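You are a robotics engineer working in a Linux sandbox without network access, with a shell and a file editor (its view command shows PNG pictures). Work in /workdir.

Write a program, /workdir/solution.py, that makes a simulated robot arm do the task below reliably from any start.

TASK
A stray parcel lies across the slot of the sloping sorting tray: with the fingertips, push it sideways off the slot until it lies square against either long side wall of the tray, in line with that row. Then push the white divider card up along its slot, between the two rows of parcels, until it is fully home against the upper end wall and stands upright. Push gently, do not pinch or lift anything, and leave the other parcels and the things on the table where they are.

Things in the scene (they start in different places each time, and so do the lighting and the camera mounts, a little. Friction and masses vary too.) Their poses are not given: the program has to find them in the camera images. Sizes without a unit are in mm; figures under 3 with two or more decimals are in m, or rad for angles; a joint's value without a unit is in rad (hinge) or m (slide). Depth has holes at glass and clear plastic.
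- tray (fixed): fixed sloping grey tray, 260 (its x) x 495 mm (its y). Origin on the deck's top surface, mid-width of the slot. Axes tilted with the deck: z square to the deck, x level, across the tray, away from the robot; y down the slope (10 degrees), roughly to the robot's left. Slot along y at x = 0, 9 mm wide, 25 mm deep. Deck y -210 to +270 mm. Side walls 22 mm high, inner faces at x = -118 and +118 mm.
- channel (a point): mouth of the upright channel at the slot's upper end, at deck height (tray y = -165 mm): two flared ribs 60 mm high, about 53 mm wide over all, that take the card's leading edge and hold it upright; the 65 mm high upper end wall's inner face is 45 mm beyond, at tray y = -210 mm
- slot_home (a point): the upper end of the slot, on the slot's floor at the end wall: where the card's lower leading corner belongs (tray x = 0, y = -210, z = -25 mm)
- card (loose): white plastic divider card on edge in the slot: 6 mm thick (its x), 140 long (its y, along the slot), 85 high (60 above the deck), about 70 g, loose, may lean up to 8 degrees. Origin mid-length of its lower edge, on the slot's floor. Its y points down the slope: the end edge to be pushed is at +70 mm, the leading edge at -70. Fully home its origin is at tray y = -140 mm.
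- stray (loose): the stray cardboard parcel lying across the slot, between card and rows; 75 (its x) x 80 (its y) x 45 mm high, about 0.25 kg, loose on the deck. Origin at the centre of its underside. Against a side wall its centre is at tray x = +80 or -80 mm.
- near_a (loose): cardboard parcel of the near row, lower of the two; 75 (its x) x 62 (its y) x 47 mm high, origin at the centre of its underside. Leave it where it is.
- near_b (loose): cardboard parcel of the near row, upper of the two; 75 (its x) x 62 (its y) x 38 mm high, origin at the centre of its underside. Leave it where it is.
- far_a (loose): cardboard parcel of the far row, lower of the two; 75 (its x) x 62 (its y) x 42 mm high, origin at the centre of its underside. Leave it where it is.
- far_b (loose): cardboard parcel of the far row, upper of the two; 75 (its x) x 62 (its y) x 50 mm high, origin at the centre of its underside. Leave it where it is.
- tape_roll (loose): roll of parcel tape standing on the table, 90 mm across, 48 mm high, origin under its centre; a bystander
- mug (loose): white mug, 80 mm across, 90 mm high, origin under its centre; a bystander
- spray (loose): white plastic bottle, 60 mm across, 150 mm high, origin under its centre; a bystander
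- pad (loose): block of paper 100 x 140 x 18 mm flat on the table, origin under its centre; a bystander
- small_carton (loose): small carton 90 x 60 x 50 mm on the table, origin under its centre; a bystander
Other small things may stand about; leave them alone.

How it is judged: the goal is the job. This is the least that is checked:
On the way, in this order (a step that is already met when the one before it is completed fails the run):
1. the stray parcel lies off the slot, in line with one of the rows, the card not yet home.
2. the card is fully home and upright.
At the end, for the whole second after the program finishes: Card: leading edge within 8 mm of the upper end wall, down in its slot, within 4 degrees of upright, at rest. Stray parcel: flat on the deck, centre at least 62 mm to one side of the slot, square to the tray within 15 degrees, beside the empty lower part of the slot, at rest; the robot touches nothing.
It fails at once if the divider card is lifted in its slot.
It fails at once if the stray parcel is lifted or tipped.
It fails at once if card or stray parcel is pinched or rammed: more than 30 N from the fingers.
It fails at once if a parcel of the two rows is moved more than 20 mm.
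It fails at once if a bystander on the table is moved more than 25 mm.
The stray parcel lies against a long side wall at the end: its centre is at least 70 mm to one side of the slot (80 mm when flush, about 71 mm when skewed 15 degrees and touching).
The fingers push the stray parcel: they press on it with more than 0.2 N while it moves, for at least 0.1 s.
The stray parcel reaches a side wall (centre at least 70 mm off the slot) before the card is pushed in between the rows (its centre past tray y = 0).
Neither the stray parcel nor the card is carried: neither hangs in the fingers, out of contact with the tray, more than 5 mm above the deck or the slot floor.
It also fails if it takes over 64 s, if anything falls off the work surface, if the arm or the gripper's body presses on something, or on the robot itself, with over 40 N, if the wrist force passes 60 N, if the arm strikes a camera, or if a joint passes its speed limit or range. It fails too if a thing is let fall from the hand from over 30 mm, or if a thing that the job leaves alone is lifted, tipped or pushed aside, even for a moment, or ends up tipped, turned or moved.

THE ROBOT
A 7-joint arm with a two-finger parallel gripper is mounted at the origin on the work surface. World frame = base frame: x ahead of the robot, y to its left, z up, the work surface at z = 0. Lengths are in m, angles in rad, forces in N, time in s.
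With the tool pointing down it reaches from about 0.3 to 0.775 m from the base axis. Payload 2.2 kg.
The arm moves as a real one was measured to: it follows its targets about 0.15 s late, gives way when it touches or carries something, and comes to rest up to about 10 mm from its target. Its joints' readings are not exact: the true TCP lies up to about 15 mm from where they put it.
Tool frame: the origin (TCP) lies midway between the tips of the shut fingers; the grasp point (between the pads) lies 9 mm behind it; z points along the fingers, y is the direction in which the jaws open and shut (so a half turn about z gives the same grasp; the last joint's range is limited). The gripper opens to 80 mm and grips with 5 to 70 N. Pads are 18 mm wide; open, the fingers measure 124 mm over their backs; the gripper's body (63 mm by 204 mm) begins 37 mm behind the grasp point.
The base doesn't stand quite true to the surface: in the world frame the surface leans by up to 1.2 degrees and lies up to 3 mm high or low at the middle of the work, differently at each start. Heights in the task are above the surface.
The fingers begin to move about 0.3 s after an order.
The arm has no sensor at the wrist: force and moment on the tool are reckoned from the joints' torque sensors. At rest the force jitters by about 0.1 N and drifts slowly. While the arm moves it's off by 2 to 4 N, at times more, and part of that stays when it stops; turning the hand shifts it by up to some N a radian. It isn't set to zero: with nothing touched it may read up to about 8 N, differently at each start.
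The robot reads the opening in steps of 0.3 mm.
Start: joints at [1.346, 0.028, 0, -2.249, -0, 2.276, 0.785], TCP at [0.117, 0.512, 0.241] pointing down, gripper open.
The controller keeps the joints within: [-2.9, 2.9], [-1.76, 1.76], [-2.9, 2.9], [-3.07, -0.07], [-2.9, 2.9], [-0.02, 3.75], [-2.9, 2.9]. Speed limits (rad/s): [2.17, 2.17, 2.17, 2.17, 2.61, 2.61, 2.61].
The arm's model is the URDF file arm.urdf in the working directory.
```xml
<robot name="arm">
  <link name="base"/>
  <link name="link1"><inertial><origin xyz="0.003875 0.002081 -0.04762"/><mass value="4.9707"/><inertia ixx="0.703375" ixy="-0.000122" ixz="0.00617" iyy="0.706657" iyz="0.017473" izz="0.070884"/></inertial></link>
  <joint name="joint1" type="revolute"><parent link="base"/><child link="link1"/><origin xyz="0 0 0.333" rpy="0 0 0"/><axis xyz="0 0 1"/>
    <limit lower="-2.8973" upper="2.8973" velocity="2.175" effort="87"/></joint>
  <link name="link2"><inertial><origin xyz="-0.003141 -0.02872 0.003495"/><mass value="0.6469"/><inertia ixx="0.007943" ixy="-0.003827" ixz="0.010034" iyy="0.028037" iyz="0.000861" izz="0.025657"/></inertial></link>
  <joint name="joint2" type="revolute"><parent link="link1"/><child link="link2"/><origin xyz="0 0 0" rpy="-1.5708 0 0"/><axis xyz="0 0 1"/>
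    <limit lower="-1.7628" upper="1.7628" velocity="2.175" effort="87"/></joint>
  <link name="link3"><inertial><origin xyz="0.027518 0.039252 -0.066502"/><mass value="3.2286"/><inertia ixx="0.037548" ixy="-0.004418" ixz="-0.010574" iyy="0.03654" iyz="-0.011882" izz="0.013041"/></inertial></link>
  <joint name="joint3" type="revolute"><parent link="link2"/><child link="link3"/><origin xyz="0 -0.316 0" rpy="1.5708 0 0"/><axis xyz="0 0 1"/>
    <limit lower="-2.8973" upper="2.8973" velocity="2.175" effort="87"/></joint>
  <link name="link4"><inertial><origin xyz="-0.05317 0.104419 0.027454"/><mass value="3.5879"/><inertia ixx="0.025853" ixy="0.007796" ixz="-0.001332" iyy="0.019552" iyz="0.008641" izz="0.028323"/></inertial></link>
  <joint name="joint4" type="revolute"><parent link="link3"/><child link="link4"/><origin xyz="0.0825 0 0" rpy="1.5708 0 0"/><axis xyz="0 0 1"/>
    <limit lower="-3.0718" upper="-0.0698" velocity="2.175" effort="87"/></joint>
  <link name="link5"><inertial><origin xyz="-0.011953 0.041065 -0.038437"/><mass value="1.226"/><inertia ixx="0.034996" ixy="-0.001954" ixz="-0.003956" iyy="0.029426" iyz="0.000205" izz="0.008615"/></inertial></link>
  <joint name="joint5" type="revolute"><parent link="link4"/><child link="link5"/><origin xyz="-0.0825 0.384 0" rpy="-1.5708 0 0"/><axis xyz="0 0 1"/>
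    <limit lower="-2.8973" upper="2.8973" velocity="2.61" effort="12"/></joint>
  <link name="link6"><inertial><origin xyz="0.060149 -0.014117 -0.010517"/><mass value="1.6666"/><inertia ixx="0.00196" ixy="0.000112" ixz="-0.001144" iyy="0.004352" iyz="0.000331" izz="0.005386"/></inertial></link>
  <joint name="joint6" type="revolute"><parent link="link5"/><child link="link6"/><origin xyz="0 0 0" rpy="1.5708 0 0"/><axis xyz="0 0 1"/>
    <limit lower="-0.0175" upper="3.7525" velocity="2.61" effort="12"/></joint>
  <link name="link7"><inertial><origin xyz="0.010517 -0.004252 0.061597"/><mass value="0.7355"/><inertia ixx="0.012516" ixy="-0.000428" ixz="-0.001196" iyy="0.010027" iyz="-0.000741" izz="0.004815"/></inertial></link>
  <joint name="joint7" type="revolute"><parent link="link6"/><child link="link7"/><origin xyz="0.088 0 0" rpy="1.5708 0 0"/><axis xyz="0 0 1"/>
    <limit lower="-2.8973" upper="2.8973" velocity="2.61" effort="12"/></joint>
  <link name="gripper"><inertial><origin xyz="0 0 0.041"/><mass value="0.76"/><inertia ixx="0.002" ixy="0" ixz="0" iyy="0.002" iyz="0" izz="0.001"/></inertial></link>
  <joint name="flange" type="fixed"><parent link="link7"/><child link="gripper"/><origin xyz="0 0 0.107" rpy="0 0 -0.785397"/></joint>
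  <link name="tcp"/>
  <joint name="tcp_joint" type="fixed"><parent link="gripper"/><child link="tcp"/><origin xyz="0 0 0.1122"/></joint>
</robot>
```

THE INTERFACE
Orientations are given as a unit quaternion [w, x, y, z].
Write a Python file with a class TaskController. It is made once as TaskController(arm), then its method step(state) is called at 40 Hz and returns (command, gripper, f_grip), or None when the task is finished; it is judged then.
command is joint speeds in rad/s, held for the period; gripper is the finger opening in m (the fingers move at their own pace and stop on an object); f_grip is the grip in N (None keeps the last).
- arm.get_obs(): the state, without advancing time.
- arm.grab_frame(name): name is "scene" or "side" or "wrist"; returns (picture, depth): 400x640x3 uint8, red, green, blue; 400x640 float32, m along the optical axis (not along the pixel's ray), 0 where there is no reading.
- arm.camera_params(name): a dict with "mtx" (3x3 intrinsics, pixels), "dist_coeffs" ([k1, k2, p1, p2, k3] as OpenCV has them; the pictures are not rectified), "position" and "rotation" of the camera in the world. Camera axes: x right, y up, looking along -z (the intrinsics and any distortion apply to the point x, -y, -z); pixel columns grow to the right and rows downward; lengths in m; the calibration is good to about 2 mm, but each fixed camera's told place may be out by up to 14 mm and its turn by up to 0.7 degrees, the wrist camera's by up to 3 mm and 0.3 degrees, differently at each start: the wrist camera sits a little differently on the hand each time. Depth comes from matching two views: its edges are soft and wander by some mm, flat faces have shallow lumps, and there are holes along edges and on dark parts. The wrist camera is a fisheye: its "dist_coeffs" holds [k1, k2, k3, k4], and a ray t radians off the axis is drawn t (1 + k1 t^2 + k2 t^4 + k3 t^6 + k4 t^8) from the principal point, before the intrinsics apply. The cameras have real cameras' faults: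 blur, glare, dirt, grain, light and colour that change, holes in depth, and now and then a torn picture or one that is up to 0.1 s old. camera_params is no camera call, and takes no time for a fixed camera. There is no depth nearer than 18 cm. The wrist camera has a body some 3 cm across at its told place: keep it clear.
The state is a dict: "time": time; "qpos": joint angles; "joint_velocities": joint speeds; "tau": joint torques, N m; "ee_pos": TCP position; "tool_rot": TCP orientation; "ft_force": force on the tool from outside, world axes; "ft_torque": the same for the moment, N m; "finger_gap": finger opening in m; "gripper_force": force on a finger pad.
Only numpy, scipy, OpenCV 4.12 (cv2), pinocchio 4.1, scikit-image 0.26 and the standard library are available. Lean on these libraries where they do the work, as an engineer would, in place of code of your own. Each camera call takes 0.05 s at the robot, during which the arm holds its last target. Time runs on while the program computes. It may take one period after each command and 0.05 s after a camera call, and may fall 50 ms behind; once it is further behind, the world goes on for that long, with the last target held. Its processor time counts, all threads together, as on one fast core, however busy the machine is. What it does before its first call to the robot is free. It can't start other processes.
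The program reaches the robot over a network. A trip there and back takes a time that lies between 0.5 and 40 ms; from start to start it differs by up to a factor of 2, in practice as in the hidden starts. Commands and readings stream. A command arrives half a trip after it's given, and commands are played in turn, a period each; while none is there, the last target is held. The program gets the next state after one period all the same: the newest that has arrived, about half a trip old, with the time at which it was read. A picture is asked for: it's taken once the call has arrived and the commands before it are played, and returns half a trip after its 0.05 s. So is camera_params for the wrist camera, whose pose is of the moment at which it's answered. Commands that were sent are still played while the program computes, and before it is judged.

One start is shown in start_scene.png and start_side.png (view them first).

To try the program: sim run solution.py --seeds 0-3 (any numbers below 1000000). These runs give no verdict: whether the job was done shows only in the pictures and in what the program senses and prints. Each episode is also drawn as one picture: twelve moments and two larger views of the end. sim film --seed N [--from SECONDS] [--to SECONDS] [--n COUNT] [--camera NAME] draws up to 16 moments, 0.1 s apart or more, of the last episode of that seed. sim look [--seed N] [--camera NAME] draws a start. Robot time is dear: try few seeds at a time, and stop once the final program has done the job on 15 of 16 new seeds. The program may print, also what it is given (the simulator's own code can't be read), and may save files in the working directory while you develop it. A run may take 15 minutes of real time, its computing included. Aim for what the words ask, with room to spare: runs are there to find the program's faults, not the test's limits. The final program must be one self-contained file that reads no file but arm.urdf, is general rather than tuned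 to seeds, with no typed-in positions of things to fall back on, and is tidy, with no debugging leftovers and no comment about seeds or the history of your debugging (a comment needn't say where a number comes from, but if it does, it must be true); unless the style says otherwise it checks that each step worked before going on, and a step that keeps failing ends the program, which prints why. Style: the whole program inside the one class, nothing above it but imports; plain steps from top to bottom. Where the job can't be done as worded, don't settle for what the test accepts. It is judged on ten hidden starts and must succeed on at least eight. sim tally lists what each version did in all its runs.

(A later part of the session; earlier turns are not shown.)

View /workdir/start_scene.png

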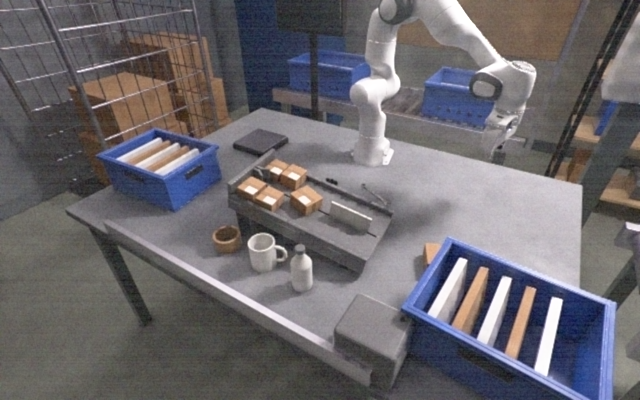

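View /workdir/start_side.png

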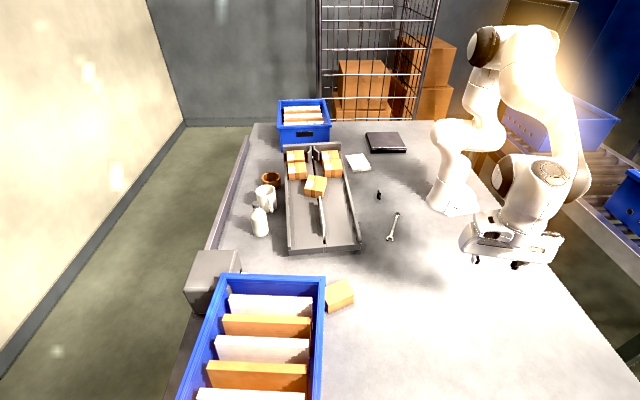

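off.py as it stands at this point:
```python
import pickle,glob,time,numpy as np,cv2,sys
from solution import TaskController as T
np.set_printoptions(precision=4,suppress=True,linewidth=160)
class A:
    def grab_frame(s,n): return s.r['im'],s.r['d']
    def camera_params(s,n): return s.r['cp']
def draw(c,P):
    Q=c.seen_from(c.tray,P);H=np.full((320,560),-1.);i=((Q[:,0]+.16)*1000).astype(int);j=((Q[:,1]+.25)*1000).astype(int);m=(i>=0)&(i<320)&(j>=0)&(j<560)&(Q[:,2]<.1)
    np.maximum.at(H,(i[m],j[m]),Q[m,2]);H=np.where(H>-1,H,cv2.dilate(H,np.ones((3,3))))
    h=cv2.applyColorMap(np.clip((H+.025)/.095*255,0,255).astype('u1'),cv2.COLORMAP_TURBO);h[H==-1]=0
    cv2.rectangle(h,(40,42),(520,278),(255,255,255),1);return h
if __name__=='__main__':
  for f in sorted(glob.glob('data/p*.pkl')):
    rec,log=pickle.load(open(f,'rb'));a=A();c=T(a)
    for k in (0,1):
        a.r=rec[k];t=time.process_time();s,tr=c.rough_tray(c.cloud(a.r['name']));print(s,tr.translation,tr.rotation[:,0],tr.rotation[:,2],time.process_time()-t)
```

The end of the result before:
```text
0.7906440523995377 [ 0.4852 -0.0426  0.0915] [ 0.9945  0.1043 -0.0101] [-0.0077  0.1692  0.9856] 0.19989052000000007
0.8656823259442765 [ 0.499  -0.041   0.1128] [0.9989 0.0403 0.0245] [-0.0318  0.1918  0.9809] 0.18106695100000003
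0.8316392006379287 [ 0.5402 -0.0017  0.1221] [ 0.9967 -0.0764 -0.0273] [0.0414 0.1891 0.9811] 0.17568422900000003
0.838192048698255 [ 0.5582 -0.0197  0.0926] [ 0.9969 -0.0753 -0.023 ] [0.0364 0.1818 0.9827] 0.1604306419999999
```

```bash
cd /workdir; sim run dev.py --seeds 3
```

```text
seed 3: ran (49.17 s, 1.05 s of it while the program computed)
  peaks (forces smoothed over 0.04 s; joint_speed as a share of its limit): {'wrist_N': 16.69, 'joint_speed': 0.59}
  printed:
    t2.9 tray [511.5 -41.6 107.1] yaw 2.2 d [12.5  3.1 -6.6] [ 0.2 -0.5 -0.3] stray [11.1 -4.2 -1. ] card [220.3   0.4] rows [-63.9 -63.2]
      feel t5.9 False goal [-54.1   0.8  28. ] at [-54.4   0.   45.5] maxF 1.1
      feel t9.0 False goal [24.   0.8 24. ] at [20.4  0.4 24.1] maxF 4.0
      feel t10.3 True goal [39.5  0.8 24. ] at [32.1 -0.2 23.5] maxF 6.6
    t12.8 tray [510.1 -41.4 105.7] yaw 2.5 d [-1.5  0.5 -1.3] [-0.1  0.2  0.4] stray [80.8 -2.9 -2.5] card [222.   -0.3] rows [-63.8 -63. ]
      feel t16.9 False goal [ -0.2 249.   30. ] at [  0.5 249.3  41.3] maxF 2.7
      feel t24.0 False goal [ -0. -51.  24.] at [  1.  -29.4  24.3] maxF 11.1
      feel t24.3 True goal [ -0.  -54.6  24. ] at [  0.9 -29.7  24.2] maxF 6.6
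    t28.4 tray [510.5 -40.8 106.4] yaw 2.5 d [0.5 0.5 0.8] [-0.  -0.1  0. ] stray [80. -4.  0.] card [-48.7  -0.8] rows [-64.4 -64. ]
    the card is not home and upright: 21 mm short, leaning -1 degrees
      feel t32.5 False goal [ -0.5 -21.7  30. ] at [ -0.9 -21.9  40.9] maxF 1.3
      feel t33.6 True goal [ -0.  -50.2  24.5] at [  0.5 -30.2  28.2] maxF 12.2
    the push was blocked on the way
    t37.6 tray [510.4 -41.  106.5] yaw 2.5 d [-0.1 -0.3  0. ] [ 0. -0. -0.] stray [81.  -3.9 -1. ] card [-63.5  -1.9] rows [-63.5 -63. ]
    the card is not home and upright: 7 mm short, leaning -1 degrees
      feel t41.6 False goal [ -1.2 -36.5  30. ] at [ -1.6 -36.8  41.3] maxF 1.8
      feel t42.6 False goal [  0. -51.  24.] at [ -0.9 -47.8  28. ] maxF 3.1
      feel t43.8 True goal [  0.  -65.6  24. ] at [  0.5 -54.5  24.5] maxF 6.4
    t47.6 tray [509.9 -41.2 106.5] yaw 2.4 d [-0.4 -0.1  0. ] [ 0.   0.  -0.1] stray [80.6 -2.4 -1.5] card [-69.9   0.4] rows [-63.1 -62.1]
    Done: the stray parcel lies against the wall and the card is home.
    data/r1318548.pkl
seed 3 drawn, picture: /workdir/pics/film_3_3.png
1 run
```

```bash
cd /workdir; cat > l.py <<'E'
import pickle,sys,numpy as np
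np.set_printoptions(precision=1,suppress=True,linewidth=200,floatmode='fixed')
rec,log=pickle.load(open(sys.argv[1],'rb'))
for l in [l for l in log if float(sys.argv[2])<=l[0]<=float(sys.argv[3])][::int(sys.argv[4])]:
    print('%.2f'%l[0],l[1],'g',l[2]*1e3,'p',l[3]*1e3,'F',l[4],'trim',l[5][:3]*1e3,'rot',np.degrees(l[6]))
E
python3 l.py data/r1318548.pkl 4 11.5 6; python3 l.py data/r1318548.pkl 16 26 6; python3 l.py data/r1318548.pkl 32.5 35 4; sim film --seed 3 --from 22.5 --to 25.5 --n 12 --camera wrist
```

View /workdir/pics/film_3_3.png

```text
4.00 init g [-54.1   0.8 105.0] p [-61.8  -0.8 120.4] F [ 2.1 -1.2 -1.5] trim [0.6 0.1 0.0] rot [ 1.2 -1.0  0.4]
4.15 init g [-54.1   0.8 105.0] p [-58.6  -0.1 100.5] F [ 0.6 -1.5 -2.0] trim [3.1 0.8 1.1] rot [ 0.9 -1.2  0.6]
4.30 init g [-54.1   0.8 105.0] p [-54.2   1.1 101.9] F [ 0.3 -1.2  0.3] trim [4.0 1.3 3.1] rot [ 0.4 -0.4  0.4]
4.45 init g [-54.1   0.8 105.0] p [-51.3   1.3 104.4] F [-0.4 -1.6  0.9] trim [3.1 1.1 3.7] rot [ 0.1 -0.1  0.2]
4.60 feel1 g [-54.1   0.8 103.5] p [-51.1   0.9 104.6] F [-0.1 -1.9  0.9] trim [1.7 0.9 3.9] rot [-0.0 -0.0  0.1]
4.75 feel1 g [-54.1   0.8  94.6] p [-51.2   0.5 104.6] F [ 0.1 -0.8  0.6] trim [0.4 0.9 3.8] rot [-0.0 -0.1 -0.0]
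4.90 feel1 g [-54.1   0.8  85.8] p [-54.3   0.0 100.9] F [ 0.4 -0.7  0.2] trim [-0.3  1.2  3.7] rot [-0.1 -0.1  0.0]
5.05 feel1 g [-54.1   0.8  76.9] p [-58.1   0.2  94.1] F [ 2.0 -1.2  0.1] trim [0.9 1.5 3.7] rot [-0.3  0.1  0.1]
5.20 feel1 g [-54.1   0.8  68.0] p [-58.3   1.0  85.8] F [ 0.5 -0.4  0.1] trim [2.8 1.7 3.8] rot [-0.5  0.2  0.1]
5.35 feel1 g [-54.1   0.8  59.1] p [-57.3   2.0  76.4] F [ 0.9 -1.3 -0.3] trim [4.4 1.4 3.9] rot [-0.7  0.1  0.1]
5.50 feel1 g [-54.1   0.8  50.2] p [-56.8   2.4  67.1] F [ 1.0 -1.4 -0.5] trim [5.7 0.7 4.1] rot [-0.7  0.0 -0.1]
5.65 feel1 g [-54.1   0.8  41.3] p [-55.8   1.2  58.5] F [ 1.6 -0.6 -0.1] trim [6.7 0.3 4.2] rot [-0.4 -0.1 -0.6]
5.80 feel1 g [-54.1   0.8  32.4] p [-54.8   0.1  49.9] F [ 1.6 -1.8  0.3] trim [7.2 0.5 4.2] rot [-0.1 -0.1 -0.8]
5.95 after1 g [-54.1   0.8  28.0] p [-54.1   0.1  41.1] F [ 1.7 -1.4 -0.4] trim [7.3 0.5 2.6] rot [ 0.2 -0.1 -0.6]
6.10 after1 g [-54.1   0.8  28.0] p [-53.6   0.5  33.1] F [ 1.3 -0.5  0.1] trim [ 7.4  0.1 -0.4] rot [ 0.3 -0.1 -0.3]
6.25 after1 g [-54.1   0.8  28.0] p [-52.7   0.7  29.3] F [ 1.2 -1.6  1.3] trim [ 6.9 -0.1 -1.6] rot [ 0.2 -0.0 -0.0]
6.40 feel2 g [-53.4   0.8  28.0] p [-52.5   0.6  28.1] F [ 1.2 -1.0  0.8] trim [ 6.3 -0.1 -1.9] rot [0.2 0.0 0.1]
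6.55 feel2 g [-48.9   0.8  27.7] p [-52.3   0.5  28.1] F [ 0.8 -0.9  1.4] trim [ 6.3  0.0 -1.9] rot [0.1 0.1 0.1]
6.70 feel2 g [-44.5   0.8  27.5] p [-49.7   0.5  29.0] F [ 0.6 -1.0  1.1] trim [ 6.4  0.1 -2.3] rot [0.1 0.3 0.1]
6.85 feel2 g [-40.0   0.8  27.3] p [-45.1   0.6  29.1] F [-0.7 -1.2 -0.2] trim [ 6.4  0.1 -3.0] rot [ 0.1  0.5 -0.0]
7.00 feel2 g [-35.5   0.8  27.0] p [-40.2   0.6  27.9] F [-0.1 -1.8  1.1] trim [ 6.4  0.1 -3.4] rot [ 0.2  0.5 -0.1]
7.15 feel2 g [-31.1   0.8  26.8] p [-35.8   1.2  26.9] F [-1.1 -1.0  1.2] trim [ 6.4  0.0 -3.4] rot [ 0.2  0.6 -0.2]
7.30 feel2 g [-26.6   0.8  26.6] p [-31.2   1.4  26.8] F [-2.0 -0.6  0.6] trim [ 6.4 -0.2 -3.3] rot [ 0.2  0.8 -0.3]
7.45 feel2 g [-22.1   0.8  26.4] p [-25.9   1.4  26.7] F [-2.6 -0.5  1.1] trim [ 6.4 -0.5 -3.3] rot [ 0.0  1.0 -0.0]
7.60 feel2 g [-17.7   0.8  26.1] p [-21.0   1.4  26.6] F [-0.8 -1.4  2.0] trim [ 6.4 -0.8 -3.3] rot [-0.1  0.9  0.4]
7.75 feel2 g [-13.2   0.8  25.9] p [-16.5   1.2  26.6] F [-1.5 -0.2  1.7] trim [ 6.4 -1.0 -3.4] rot [-0.1  0.6  0.5]
7.90 feel2 g [-8.7  0.8 25.7] p [-12.0   0.8  26.5] F [-1.3 -1.2  1.7] trim [ 6.4 -1.2 -3.6] rot [-0.0  0.2  0.4]
8.05 feel2 g [-4.3  0.8 25.4] p [-7.6  0.5 25.9] F [-1.2 -1.1  2.5] trim [ 6.5 -1.1 -3.8] rot [0.0 0.0 0.2]
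8.20 feel2 g [ 0.2  0.8 25.2] p [-3.2  0.3 25.3] F [-1.6 -1.6  1.1] trim [ 6.4 -0.9 -3.8] rot [ 0.1 -0.1  0.1]
8.35 feel2 g [ 4.7  0.8 25.0] p [ 1.3  0.3 25.0] F [-1.4 -1.3  2.2] trim [ 6.4 -0.7 -3.8] rot [ 0.0 -0.1 -0.0]
8.50 feel2 g [ 9.1  0.8 24.8] p [ 5.7  0.4 24.9] F [-2.3 -0.4  1.3] trim [ 6.4 -0.5 -3.7] rot [ 0.0 -0.0 -0.1]
8.65 feel2 g [13.6  0.8 24.5] p [10.1  0.4 24.9] F [-0.7 -0.2  1.8] trim [ 6.4 -0.3 -3.8] rot [ 0.0 -0.0 -0.0]
8.80 feel2 g [18.0  0.8 24.3] p [14.5  0.4 24.6] F [-1.8 -0.2  2.3] trim [ 6.4 -0.2 -3.8] rot [ 0.0  0.0 -0.0]
8.95 feel2 g [22.5  0.8 24.1] p [18.9  0.4 24.3] F [-0.7 -0.1  2.0] trim [ 6.4 -0.0 -3.8] rot [-0.0  0.0 -0.0]
9.10 feel3 g [25.2  0.8 24.0] p [23.3  0.4 23.9] F [-1.5 -0.5  2.0] trim [ 6.4  0.2 -3.8] rot [-0.0  0.0  0.0]
9.25 feel3 g [27.0  0.8 24.0] p [26.9  0.4 23.5] F [-1.9 -1.3  2.6] trim [ 6.4  0.4 -3.7] rot [-0.0 -0.0  0.0]
9.40 feel3 g [28.8  0.8 24.0] p [28.9  0.4 23.2] F [-2.1 -0.8  1.3] trim [ 6.4  0.6 -3.4] rot [-0.0 -0.1  0.0]
9.55 feel3 g [30.6  0.8 24.0] p [30.6  0.5 23.3] F [-1.1 -0.9  1.9] trim [ 6.4  0.8 -3.1] rot [-0.0 -0.1  0.0]
9.70 feel3 g [32.4  0.8 24.0] p [31.6  0.4 23.3] F [-3.1 -0.9  2.4] trim [ 6.3  1.0 -2.8] rot [ 0.0 -0.2  0.0]
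9.85 feel3 g [34.1  0.8 24.0] p [31.7  0.3 23.4] F [-3.9 -0.8  2.0] trim [ 6.3  1.2 -2.6] rot [ 0.1 -0.3  0.0]
10.00 feel3 g [35.9  0.8 24.0] p [31.9  0.1 23.4] F [-4.9 -1.2  2.9] trim [ 6.3  1.5 -2.4] rot [ 0.1 -0.4 -0.0]
10.15 feel3 g [37.7  0.8 24.0] p [32.0 -0.1 23.5] F [-6.3 -1.4  3.1] trim [ 6.3  1.9 -2.2] rot [ 0.1 -0.5 -0.1]
10.30 feel3 g [39.5  0.8 24.0] p [32.1 -0.2 23.5] F [-7.7 -2.1  3.1] trim [ 6.3  2.4 -2.0] rot [ 0.1 -0.5 -0.1]
10.45 after3 g [34.3  0.8 24.0] p [32.2 -0.2 23.5] F [-8.8 -2.1  3.0] trim [ 6.2  2.8 -1.9] rot [ 0.1 -0.5 -0.1]
10.60 after3 g [22.9  0.8 24.0] p [32.0 -0.1 23.4] F [-5.8 -2.5  3.7] trim [ 6.2  3.3 -1.7] rot [ 0.1 -0.6 -0.1]
10.75 after3 g [14.8  0.8 24.0] p [30.1  0.5 22.0] F [ 2.0 -1.8 -0.1] trim [ 6.2  3.7 -1.3] rot [ 0.1 -0.8 -0.1]
10.90 after3 g [14.1  0.8 24.0] p [24.4  2.9 17.8] F [ 0.8 -1.1  0.3] trim [ 6.2  3.8 -0.9] rot [-0.1 -1.0 -0.2]
11.05 after3 g [14.1  0.8 25.2] p [22.1  3.9 17.5] F [ 0.9 -1.4 -0.2] trim [ 5.0  3.3 -0.8] rot [-0.3 -0.8 -0.3]
11.20 after3 g [14.1  0.8 41.5] p [22.1  3.6 19.5] F [ 1.6 -1.1 -0.7] trim [ 1.4  1.8 -0.7] rot [-0.3 -0.6 -0.3]
11.35 after3 g [14.1  0.8 69.4] p [22.7  1.9 28.3] F [-0.1 -0.1 -2.0] trim [-2.2  0.8 -0.6] rot [-0.2  0.2 -0.3]
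11.50 after3 g [14.1  0.8 94.8] p [24.8 -0.6 53.6] F [ 1.3 -1.6 -0.7] trim [-6.8  0.8 -0.9] rot [-0.1  1.8 -0.1]
16.00 feel4 g [ -0.2 249.0  79.5] p [ -0.8 247.6  90.3] F [ 1.0  0.5 -0.6] trim [ 4.2 -0.6 -1.3] rot [ 0.6 -0.8 -0.6]
16.15 feel4 g [ -0.2 249.0  70.5] p [ -2.0 246.1  81.3] F [-0.3 -0.2  0.4] trim [ 4.9  0.6 -1.5] rot [ 1.0 -1.4 -0.5]
16.30 feel4 g [ -0.2 249.0  61.5] p [ -0.6 247.1  73.2] F [ 0.6 -0.1  0.6] trim [ 5.4  1.6 -1.7] rot [ 0.9 -1.2 -0.5]
16.45 feel4 g [ -0.2 249.0  52.5] p [  1.3 248.7  64.3] F [-0.3  0.1  1.0] trim [ 5.0  2.0 -1.7] rot [ 0.6 -0.7 -0.3]
16.60 feel4 g [ -0.2 249.0  43.5] p [  1.7 249.4  54.7] F [-0.1  1.0 -0.7] trim [ 4.2  1.9 -1.8] rot [ 0.4 -0.3 -0.1]
16.75 feel4 g [ -0.2 249.0  34.5] p [  1.0 249.4  45.6] F [-0.7 -0.3 -0.3] trim [ 3.5  1.7 -1.7] rot [ 0.2 -0.0  0.1]
16.90 after4 g [ -0.2 249.0  30.0] p [  0.1 249.2  37.1] F [0.4 0.9 1.3] trim [ 3.3  1.5 -1.9] rot [0.1 0.1 0.1]
17.05 after4 g [ -0.2 249.0  30.0] p [ -0.3 249.2  30.1] F [ 0.9  0.7 -0.3] trim [ 3.3  1.3 -2.4] rot [0.0 0.1 0.1]
17.20 after4 g [ -0.2 249.0  30.0] p [ -0.1 249.6  29.1] F [1.8 0.8 1.0] trim [ 3.3  1.2 -2.0] rot [-0.0  0.2  0.0]
17.35 feel5 g [ -0.2 247.9  30.0] p [ -0.1 249.6  29.1] F [1.6 0.8 1.1] trim [ 3.3  1.0 -1.6] rot [-0.0  0.2  0.0]
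17.50 feel5 g [ -0.2 241.1  29.8] p [  0.0 249.4  29.1] F [1.2 1.1 0.8] trim [ 3.2  1.1 -1.2] rot [-0.0  0.2  0.0]
17.65 feel5 g [ -0.2 234.4  29.7] p [  1.6 245.3  28.4] F [ 0.7  0.3 -0.2] trim [ 2.7  1.2 -0.7] rot [0.2 0.3 0.4]
17.80 feel5 g [ -0.2 227.6  29.6] p [  3.2 239.3  26.9] F [0.9 0.9 0.8] trim [1.4 1.3 0.3] rot [0.4 0.3 0.8]
17.95 feel5 g [ -0.2 220.9  29.5] p [  3.3 233.8  26.1] F [0.9 1.2 0.0] trim [-0.2  1.5  1.7] rot [0.5 0.3 1.0]
18.10 feel5 g [ -0.2 214.2  29.3] p [  2.1 226.8  26.8] F [0.4 1.0 0.2] trim [-1.5  1.7  3.0] rot [0.4 0.1 0.8]
18.25 feel5 g [ -0.1 207.4  29.2] p [  0.8 219.6  28.4] F [ 0.6  0.0 -0.3] trim [-2.2  1.8  3.8] rot [0.2 0.0 0.4]
18.40 feel5 g [ -0.1 200.7  29.1] p [ -0.3 212.7  29.7] F [ 1.0 -0.1 -1.4] trim [-2.3  1.8  3.8] rot [-0.0 -0.0  0.1]
18.55 feel5 g [ -0.1 194.0  28.9] p [ -0.9 205.9  29.8] F [ 1.1  1.1 -0.4] trim [-2.1  1.8  3.5] rot [-0.1 -0.0 -0.1]
18.70 feel5 g [ -0.1 187.2  28.8] p [ -0.7 199.3  29.5] F [-0.3  1.9  0.5] trim [-1.7  1.8  3.2] rot [-0.1 -0.0 -0.1]
18.85 feel5 g [ -0.1 180.5  28.7] p [ -0.3 192.7  29.3] F [0.9 1.8 0.3] trim [-1.6  1.7  3.0] rot [-0.1  0.0 -0.1]
19.00 feel5 g [ -0.1 173.7  28.5] p [  0.1 186.0  29.0] F [-0.1  0.6 -0.6] trim [-1.6  1.7  2.8] rot [-0.1  0.0 -0.1]
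19.15 feel5 g [ -0.1 167.0  28.4] p [  0.2 179.3  28.7] F [0.0 0.8 0.4] trim [-1.8  1.7  2.7] rot [-0.0  0.0 -0.0]
19.30 feel5 g [ -0.1 160.3  28.3] p [  0.1 172.6  28.5] F [1.1 1.2 1.1] trim [-1.9  1.6  2.7] rot [-0.0  0.0 -0.0]
19.45 feel5 g [ -0.1 153.5  28.2] p [  0.0 165.8  28.3] F [0.8 1.4 0.4] trim [-2.0  1.6  2.7] rot [-0.0 -0.0  0.0]
19.60 feel5 g [ -0.1 146.8  28.0] p [ -0.0 159.0  28.1] F [-0.1  0.5 -0.5] trim [-2.0  1.6  2.7] rot [-0.0 -0.0  0.0]
19.75 feel5 g [ -0.1 140.0  27.9] p [ -0.1 152.2  28.0] F [0.9 0.9 0.7] trim [-2.0  1.6  2.7] rot [-0.0 -0.0  0.0]
19.90 feel5 g [ -0.1 133.3  27.8] p [ -0.1 145.4  27.8] F [2.0 1.2 1.2] trim [-2.0  1.7  2.7] rot [-0.0 -0.0  0.0]
20.05 feel5 g [ -0.1 126.6  27.6] p [ -0.1 138.6  27.6] F [0.0 0.9 0.2] trim [-2.0  1.7  2.8] rot [-0.0 -0.0  0.0]
20.20 feel5 g [ -0.1 119.8  27.5] p [ -0.1 131.8  27.5] F [-0.1 -0.1  0.5] trim [-2.0  1.7  2.9] rot [-0.0 -0.0  0.0]
20.35 feel5 g [ -0.1 113.1  27.4] p [ -0.1 125.0  27.3] F [-0.7  2.0  0.1] trim [-2.0  1.7  3.0] rot [-0.0 -0.0  0.0]
20.50 feel5 g [ -0.1 106.3  27.2] p [ -0.1 118.3  27.2] F [ 1.3  1.2 -0.9] trim [-2.0  1.7  3.1] rot [-0.0 -0.0  0.0]
20.65 feel5 g [-0.1 99.6 27.1] p [ -0.2 111.4  27.0] F [ 0.6  1.0 -0.0] trim [-1.9  1.7  3.2] rot [-0.0 -0.0  0.0]
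20.80 feel5 g [-0.0 92.9 27.0] p [ -0.2 104.6  26.9] F [ 0.6  1.0 -1.2] trim [-1.9  1.8  3.3] rot [-0.0 -0.0  0.0]
20.95 feel5 g [-0.0 86.1 26.8] p [-0.1 97.8 26.8] F [1.0 1.1 0.0] trim [-1.9  1.8  3.4] rot [-0.0 -0.0  0.0]
21.10 feel5 g [-0.0 79.4 26.7] p [-0.0 91.1 26.8] F [-0.1  0.6 -0.5] trim [-1.9  1.8  3.5] rot [-0.0 -0.0  0.0]
21.25 feel5 g [-0.0 72.7 26.6] p [-0.0 84.3 26.7] F [ 0.3 -0.2 -0.1] trim [-1.9  1.8  3.5] rot [-0.0 -0.0  0.0]
21.40 feel5 g [-0.0 65.9 26.5] p [-0.0 77.6 26.6] F [ 1.6 -0.1 -0.8] trim [-1.9  1.8  3.5] rot [-0.0 -0.0  0.0]
21.55 feel5 g [-0.0 59.2 26.3] p [-0.0 70.8 26.5] F [ 0.4  0.3 -0.3] trim [-1.9  1.8  3.5] rot [-0.0 -0.0  0.0]
21.70 feel5 g [-0.0 52.4 26.2] p [ 0.0 64.1 26.3] F [1.2 0.6 0.2] trim [-1.9  1.8  3.5] rot [-0.0 -0.0  0.0]
21.85 feel5 g [-0.0 45.7 26.1] p [ 0.0 57.3 26.2] F [1.5 1.6 0.5] trim [-1.9  1.8  3.5] rot [-0.0 -0.0  0.0]
22.00 feel5 g [ 0.0 39.0 25.9] p [ 0.1 50.6 26.1] F [ 1.0  1.2 -1.1] trim [-1.9  1.8  3.5] rot [-0.0 -0.0 -0.0]
22.15 feel5 g [ 0.0 32.2 25.8] p [ 0.0 43.8 26.0] F [ 1.0  0.1 -0.4] trim [-2.0  1.8  3.5] rot [-0.0 -0.0  0.0]
22.30 feel5 g [ 0.0 25.5 25.6] p [ 0.0 37.0 25.8] F [1.8 1.5 0.6] trim [-2.0  1.8  3.5] rot [-0.0 -0.0  0.0]
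22.45 feel5 g [ 0.0 18.7 25.5] p [ 0.0 30.3 25.6] F [ 0.2  1.4 -0.6] trim [-2.0  1.8  3.5] rot [-0.0 -0.0  0.0]
22.60 feel5 g [ 0.0 12.0 25.3] p [ 0.0 23.5 25.5] F [ 0.5  0.3 -0.5] trim [-2.0  1.8  3.5] rot [-0.0 -0.0  0.0]
22.75 feel5 g [-0.0  5.2 25.2] p [ 0.0 16.7 25.4] F [1.8 0.4 0.1] trim [-2.0  1.8  3.5] rot [-0.0 -0.0  0.0]
22.90 feel5 g [ 0.0 -1.5 25.1] p [ 0.0 10.0 25.2] F [ 0.8  1.0 -0.2] trim [-2.0  1.8  3.5] rot [-0.0 -0.0  0.0]
23.05 feel5 g [ 0.0 -8.3 24.9] p [ 0.0  3.2 25.1] F [ 1.7  0.7 -0.1] trim [-2.0  1.8  3.5] rot [-0.0 -0.0  0.0]
23.20 feel5 g [ -0.0 -15.0  24.8] p [ 0.0 -3.6 24.9] F [ 1.4  2.0 -0.0] trim [-2.0  1.8  3.5] rot [-0.0 -0.0  0.0]
23.35 feel5 g [  0.0 -21.8  24.6] p [  0.0 -10.3  24.8] F [ 0.9 -0.1 -0.3] trim [-2.1  1.8  3.5] rot [-0.0 -0.0  0.0]
23.50 feel5 g [ -0.0 -28.5  24.5] p [  0.0 -17.1  24.7] F [ 1.0  0.9 -1.0] trim [-2.1  1.8  3.5] rot [-0.0  0.0 -0.0]
23.65 feel5 g [ -0.0 -35.3  24.3] p [ -0.1 -23.9  24.5] F [ 1.3  1.2 -0.1] trim [-2.0  1.8  3.5] rot [-0.0  0.0 -0.0]
23.80 feel5 g [  0.0 -42.0  24.2] p [  0.3 -28.9  24.4] F [ 0.3  5.6 -0.1] trim [-2.0  1.8  3.5] rot [-0.2  0.2 -0.1]
23.95 feel5 g [ -0.0 -48.8  24.0] p [  0.9 -29.2  24.3] F [ 0.4 10.3  0.6] trim [-2.3  1.8  3.5] rot [-0.3  0.3 -0.4]
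24.10 feel6 g [ -0.0 -52.2  24.0] p [  0.9 -29.6  24.2] F [ 0.0 15.2  1.6] trim [-2.7  1.8  3.4] rot [-0.4  0.4 -0.7]
24.25 feel6 g [  0.0 -54.0  24.0] p [  0.9 -29.7  24.2] F [-0.4 16.6  1.8] trim [-3.2  1.7  3.3] rot [-0.5  0.4 -0.7]
24.40 after6 g [ -0.0 -53.1  24.0] p [  0.9 -29.8  24.2] F [-0.3 17.9  2.2] trim [-3.6  1.7  3.2] rot [-0.5  0.4 -0.7]
24.55 after6 g [ -0.0 -46.1  24.0] p [  0.9 -29.6  24.2] F [-0.1 15.1  2.0] trim [-4.0  1.6  3.0] rot [-0.5  0.4 -0.7]
24.70 after6 g [ -0.0 -35.1  24.0] p [  1.0 -29.1  24.3] F [0.1 8.3 1.3] trim [-4.4  1.6  2.9] rot [-0.6  0.4 -0.7]
24.85 after6 g [ -0.0 -23.6  24.0] p [  0.6 -28.2  24.3] F [0.2 1.0 0.1] trim [-4.7  1.6  2.8] rot [-0.4  0.4 -0.7]
25.00 after6 g [ -0.0 -15.0  24.0] p [ -0.9 -23.0  24.4] F [0.6 0.5 0.2] trim [-4.6  1.5  2.7] rot [-0.1  0.1 -0.3]
25.15 after6 g [ -0.0 -11.8  24.0] p [ -1.6 -12.9  25.5] F [ 0.4 -0.1  0.2] trim [-4.0  1.5  2.2] rot [-0.0  0.0 -0.1]
25.30 after6 g [ -0.0 -11.8  24.0] p [-2.0 -8.2 26.1] F [ 1.1  0.5 -0.4] trim [-4.0  1.5  2.2] rot [0.1 0.0 0.1]
25.45 after6 g [ -0.0 -11.8  28.6] p [-2.2 -8.2 26.0] F [ 0.7 -0.2 -0.3] trim [-3.3  0.5  2.5] rot [ 0.1 -0.0  0.1]
25.60 after6 g [ -0.0 -11.8  50.1] p [-1.8 -8.4 26.4] F [ 0.5 -0.2 -1.8] trim [-2.3 -1.0  2.8] rot [0.1 0.0 0.2]
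25.75 after6 g [ -0.0 -11.8  78.9] p [  3.1 -12.1  37.6] F [ 0.1  0.6 -2.4] trim [-2.5 -1.7  2.9] rot [0.7 0.6 0.4]
25.90 after6 g [ -0.0 -11.8 100.4] p [  7.6 -15.0  67.2] F [ 0.3 -0.8 -0.5] trim [-5.3 -0.8  2.6] rot [1.2 1.1 0.6]
32.50 after7 g [ -0.5 -21.7  30.0] p [ -1.0 -21.9  38.0] F [ 0.3 -0.1 -0.3] trim [ 3.9 -0.2 -2.5] rot [0.1 0.1 0.1]
32.60 after7 g [ -0.5 -21.7  30.0] p [ -1.2 -21.7  32.2] F [ 1.0 -1.2  0.0] trim [ 4.1 -0.2 -2.7] rot [0.1 0.1 0.1]
32.70 after7 g [ -0.5 -21.7  30.0] p [ -1.4 -21.4  28.5] F [0.7 0.0 0.6] trim [ 4.3 -0.2 -2.6] rot [-0.0  0.1  0.1]
32.80 after7 g [ -0.5 -21.7  30.0] p [ -1.1 -21.2  28.0] F [ 0.7 -0.3  1.2] trim [ 4.5 -0.2 -2.0] rot [-0.1  0.1  0.0]
32.90 after7 g [ -0.5 -21.7  30.0] p [ -0.7 -20.9  28.3] F [1.6 0.1 0.8] trim [ 4.6 -0.3 -1.4] rot [-0.1  0.2 -0.0]
33.00 feel8 g [ -0.5 -23.9  29.7] p [ -0.1 -20.7  28.7] F [1.1 0.6 1.1] trim [ 4.5 -0.3 -0.9] rot [-0.1  0.2 -0.0]
33.10 feel8 g [ -0.4 -28.2  29.0] p [  0.3 -21.0  29.0] F [1.1 1.3 1.5] trim [ 4.3 -0.2 -0.6] rot [-0.1  0.3 -0.0]
33.20 feel8 g [ -0.3 -32.6  28.3] p [  0.4 -23.3  28.9] F [ 0.8  0.7 -0.3] trim [ 4.0 -0.2 -0.4] rot [-0.1  0.3  0.2]
33.30 feel8 g [ -0.2 -37.0  27.7] p [  0.3 -27.7  28.4] F [ 1.1  1.0 -0.4] trim [ 3.8 -0.2 -0.3] rot [-0.1  0.4  0.6]
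33.40 feel8 g [ -0.1 -41.3  27.0] p [  0.6 -29.5  28.3] F [ 0.0  3.8 -0.3] trim [ 3.6 -0.2 -0.2] rot [-0.1  0.5  0.8]
33.50 feel8 g [ -0.0 -45.7  26.3] p [  0.5 -29.9  28.3] F [-0.4  7.6 -0.1] trim [ 3.4 -0.2 -0.4] rot [-0.1  0.5  0.7]
33.60 feel8 g [  0.0 -49.4  25.0] p [  0.5 -30.2  28.2] F [-1.0 11.3  1.2] trim [ 3.2 -0.3 -0.7] rot [-0.1  0.4  0.5]
33.70 after8 g [ -0.0 -49.3  24.5] p [  0.6 -30.5  28.2] F [-2.2 15.3  2.5] trim [ 3.0 -0.4 -1.3] rot [-0.2  0.3  0.2]
33.80 after8 g [ -0.0 -45.4  24.5] p [  0.6 -31.0  28.1] F [1.0 4.3 0.6] trim [ 2.9 -0.6 -2.1] rot [-0.2  0.3 -0.0]
33.90 after8 g [  0.0 -39.0  24.5] p [ -0.7 -40.6  26.6] F [ 0.2 -0.2  0.6] trim [ 3.0 -0.8 -2.9] rot [0.0 0.1 0.2]
34.00 after8 g [ -0.0 -31.3  24.5] p [ -1.9 -45.6  25.1] F [-0.1 -0.6  0.2] trim [ 3.5 -0.8 -3.2] rot [ 0.2 -0.0  0.4]
34.10 after8 g [ -0.0 -23.6  24.5] p [ -1.7 -40.3  24.0] F [ 1.5 -0.5 -0.2] trim [ 4.0 -0.8 -3.2] rot [ 0.1 -0.3 -0.2]
34.20 after8 g [  0.0 -17.2  24.5] p [ -1.1 -30.8  23.4] F [ 0.4 -0.7 -0.2] trim [ 4.4 -0.7 -2.9] rot [-0.1 -0.4 -0.9]
34.30 after8 g [  0.0 -13.2  24.5] p [ -0.4 -21.8  23.3] F [ 1.3  0.4 -0.8] trim [ 4.6 -0.6 -2.5] rot [-0.2 -0.4 -1.2]
34.40 after8 g [  0.0 -12.3  24.5] p [  0.2 -15.5  23.5] F [-0.0  0.4  0.6] trim [ 4.6 -0.6 -2.3] rot [-0.3 -0.2 -1.1]
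34.50 after8 g [  0.0 -12.3  24.5] p [  0.5 -12.4  23.9] F [ 1.1  0.8 -1.5] trim [ 4.6 -0.6 -2.3] rot [-0.3 -0.1 -0.9]
34.60 after8 g [  0.0 -12.3  24.8] p [  0.6 -12.0  24.0] F [ 1.2 -0.2 -1.2] trim [ 4.5 -0.6 -2.3] rot [-0.3  0.0 -0.7]
34.70 after8 g [ -0.0 -12.3  31.6] p [  0.6 -12.0  24.0] F [ 1.5 -0.0 -1.0] trim [ 4.4 -0.7 -2.3] rot [-0.3  0.1 -0.6]
34.80 after8 g [ -0.0 -12.3  46.0] p [  1.1 -12.1  24.3] F [ 1.5  0.6 -1.0] trim [ 4.1 -0.8 -2.3] rot [-0.3  0.1 -0.6]
34.90 after8 g [  0.0 -12.3  64.7] p [  4.7 -12.3  27.4] F [ 1.1 -0.5 -1.8] trim [ 3.2 -0.9 -2.3] rot [-0.3  0.6 -0.6]
35.00 after8 g [  0.0 -12.3  83.5] p [  9.4 -12.9  37.4] F [ 0.3 -0.4 -1.5] trim [ 0.9 -0.9 -2.4] rot [ 0.0  1.2 -0.6]
picture: /workdir/pics/part_0_3.png
```

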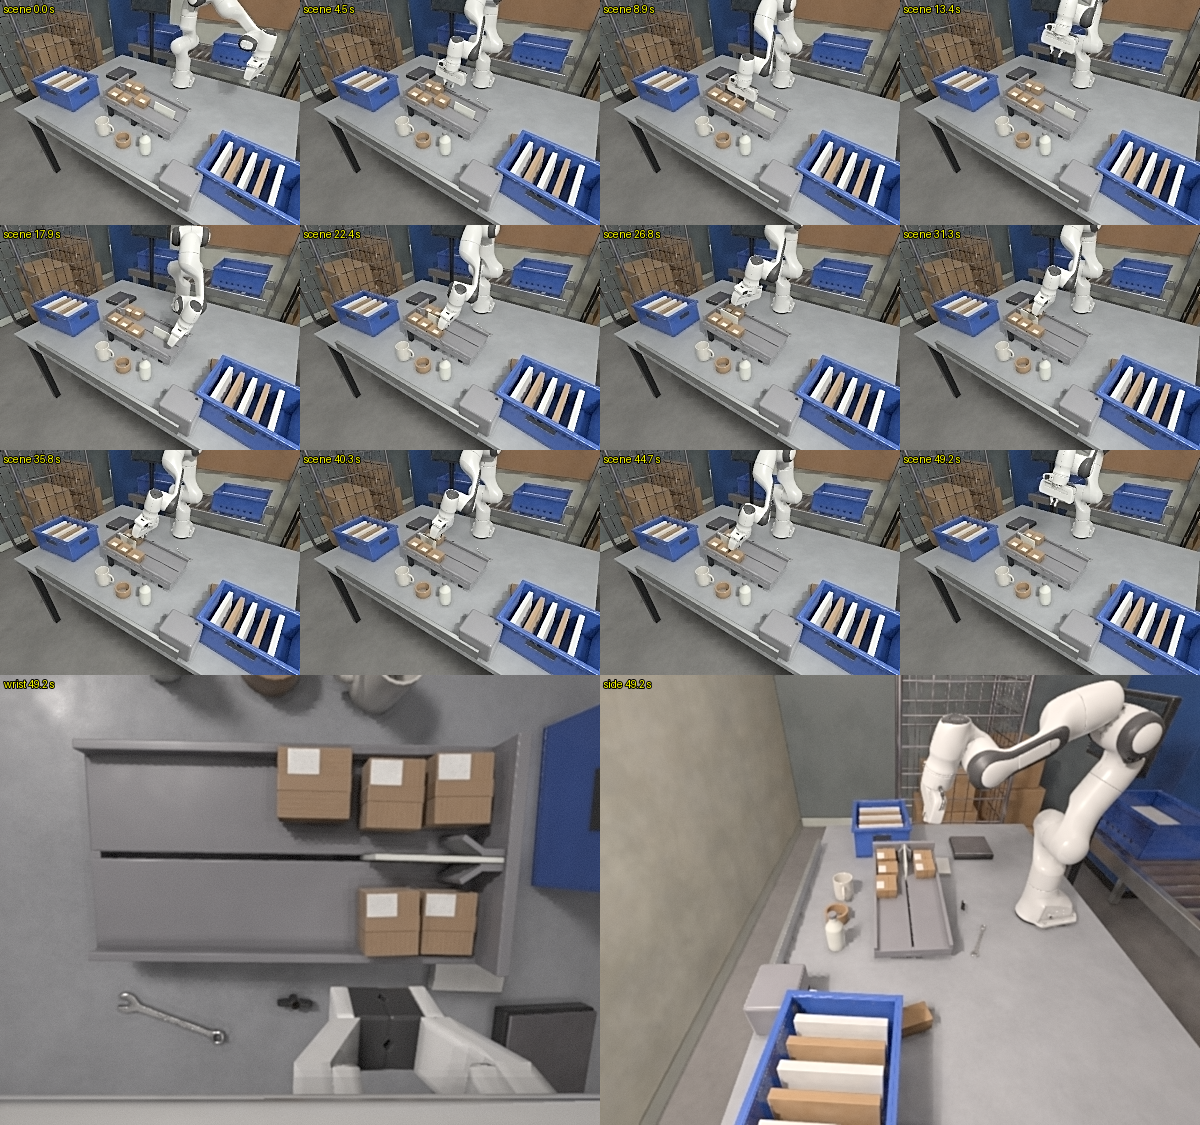

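View /workdir/pics/part_0_3.png

```bash
cd /workdir; cat > s.py <<'E'
from off import *
import pinocchio as pin
rec,log=pickle.load(open(sys.argv[1],'rb'));a=A();c=T(a);out=[]
for r in rec:
    if 'tray' in r:
        a.r=r;c.tray=pin.SE3(r['tray']);h=draw(c,c.cloud('wrist'))
        out.append(np.hstack([cv2.resize(h,(700,400)),r['im'][...,::-1]]))
cv2.imwrite('m.png',np.vstack(out))
E
python3 s.py data/r1318548.pkl
```

View /workdir/m.png

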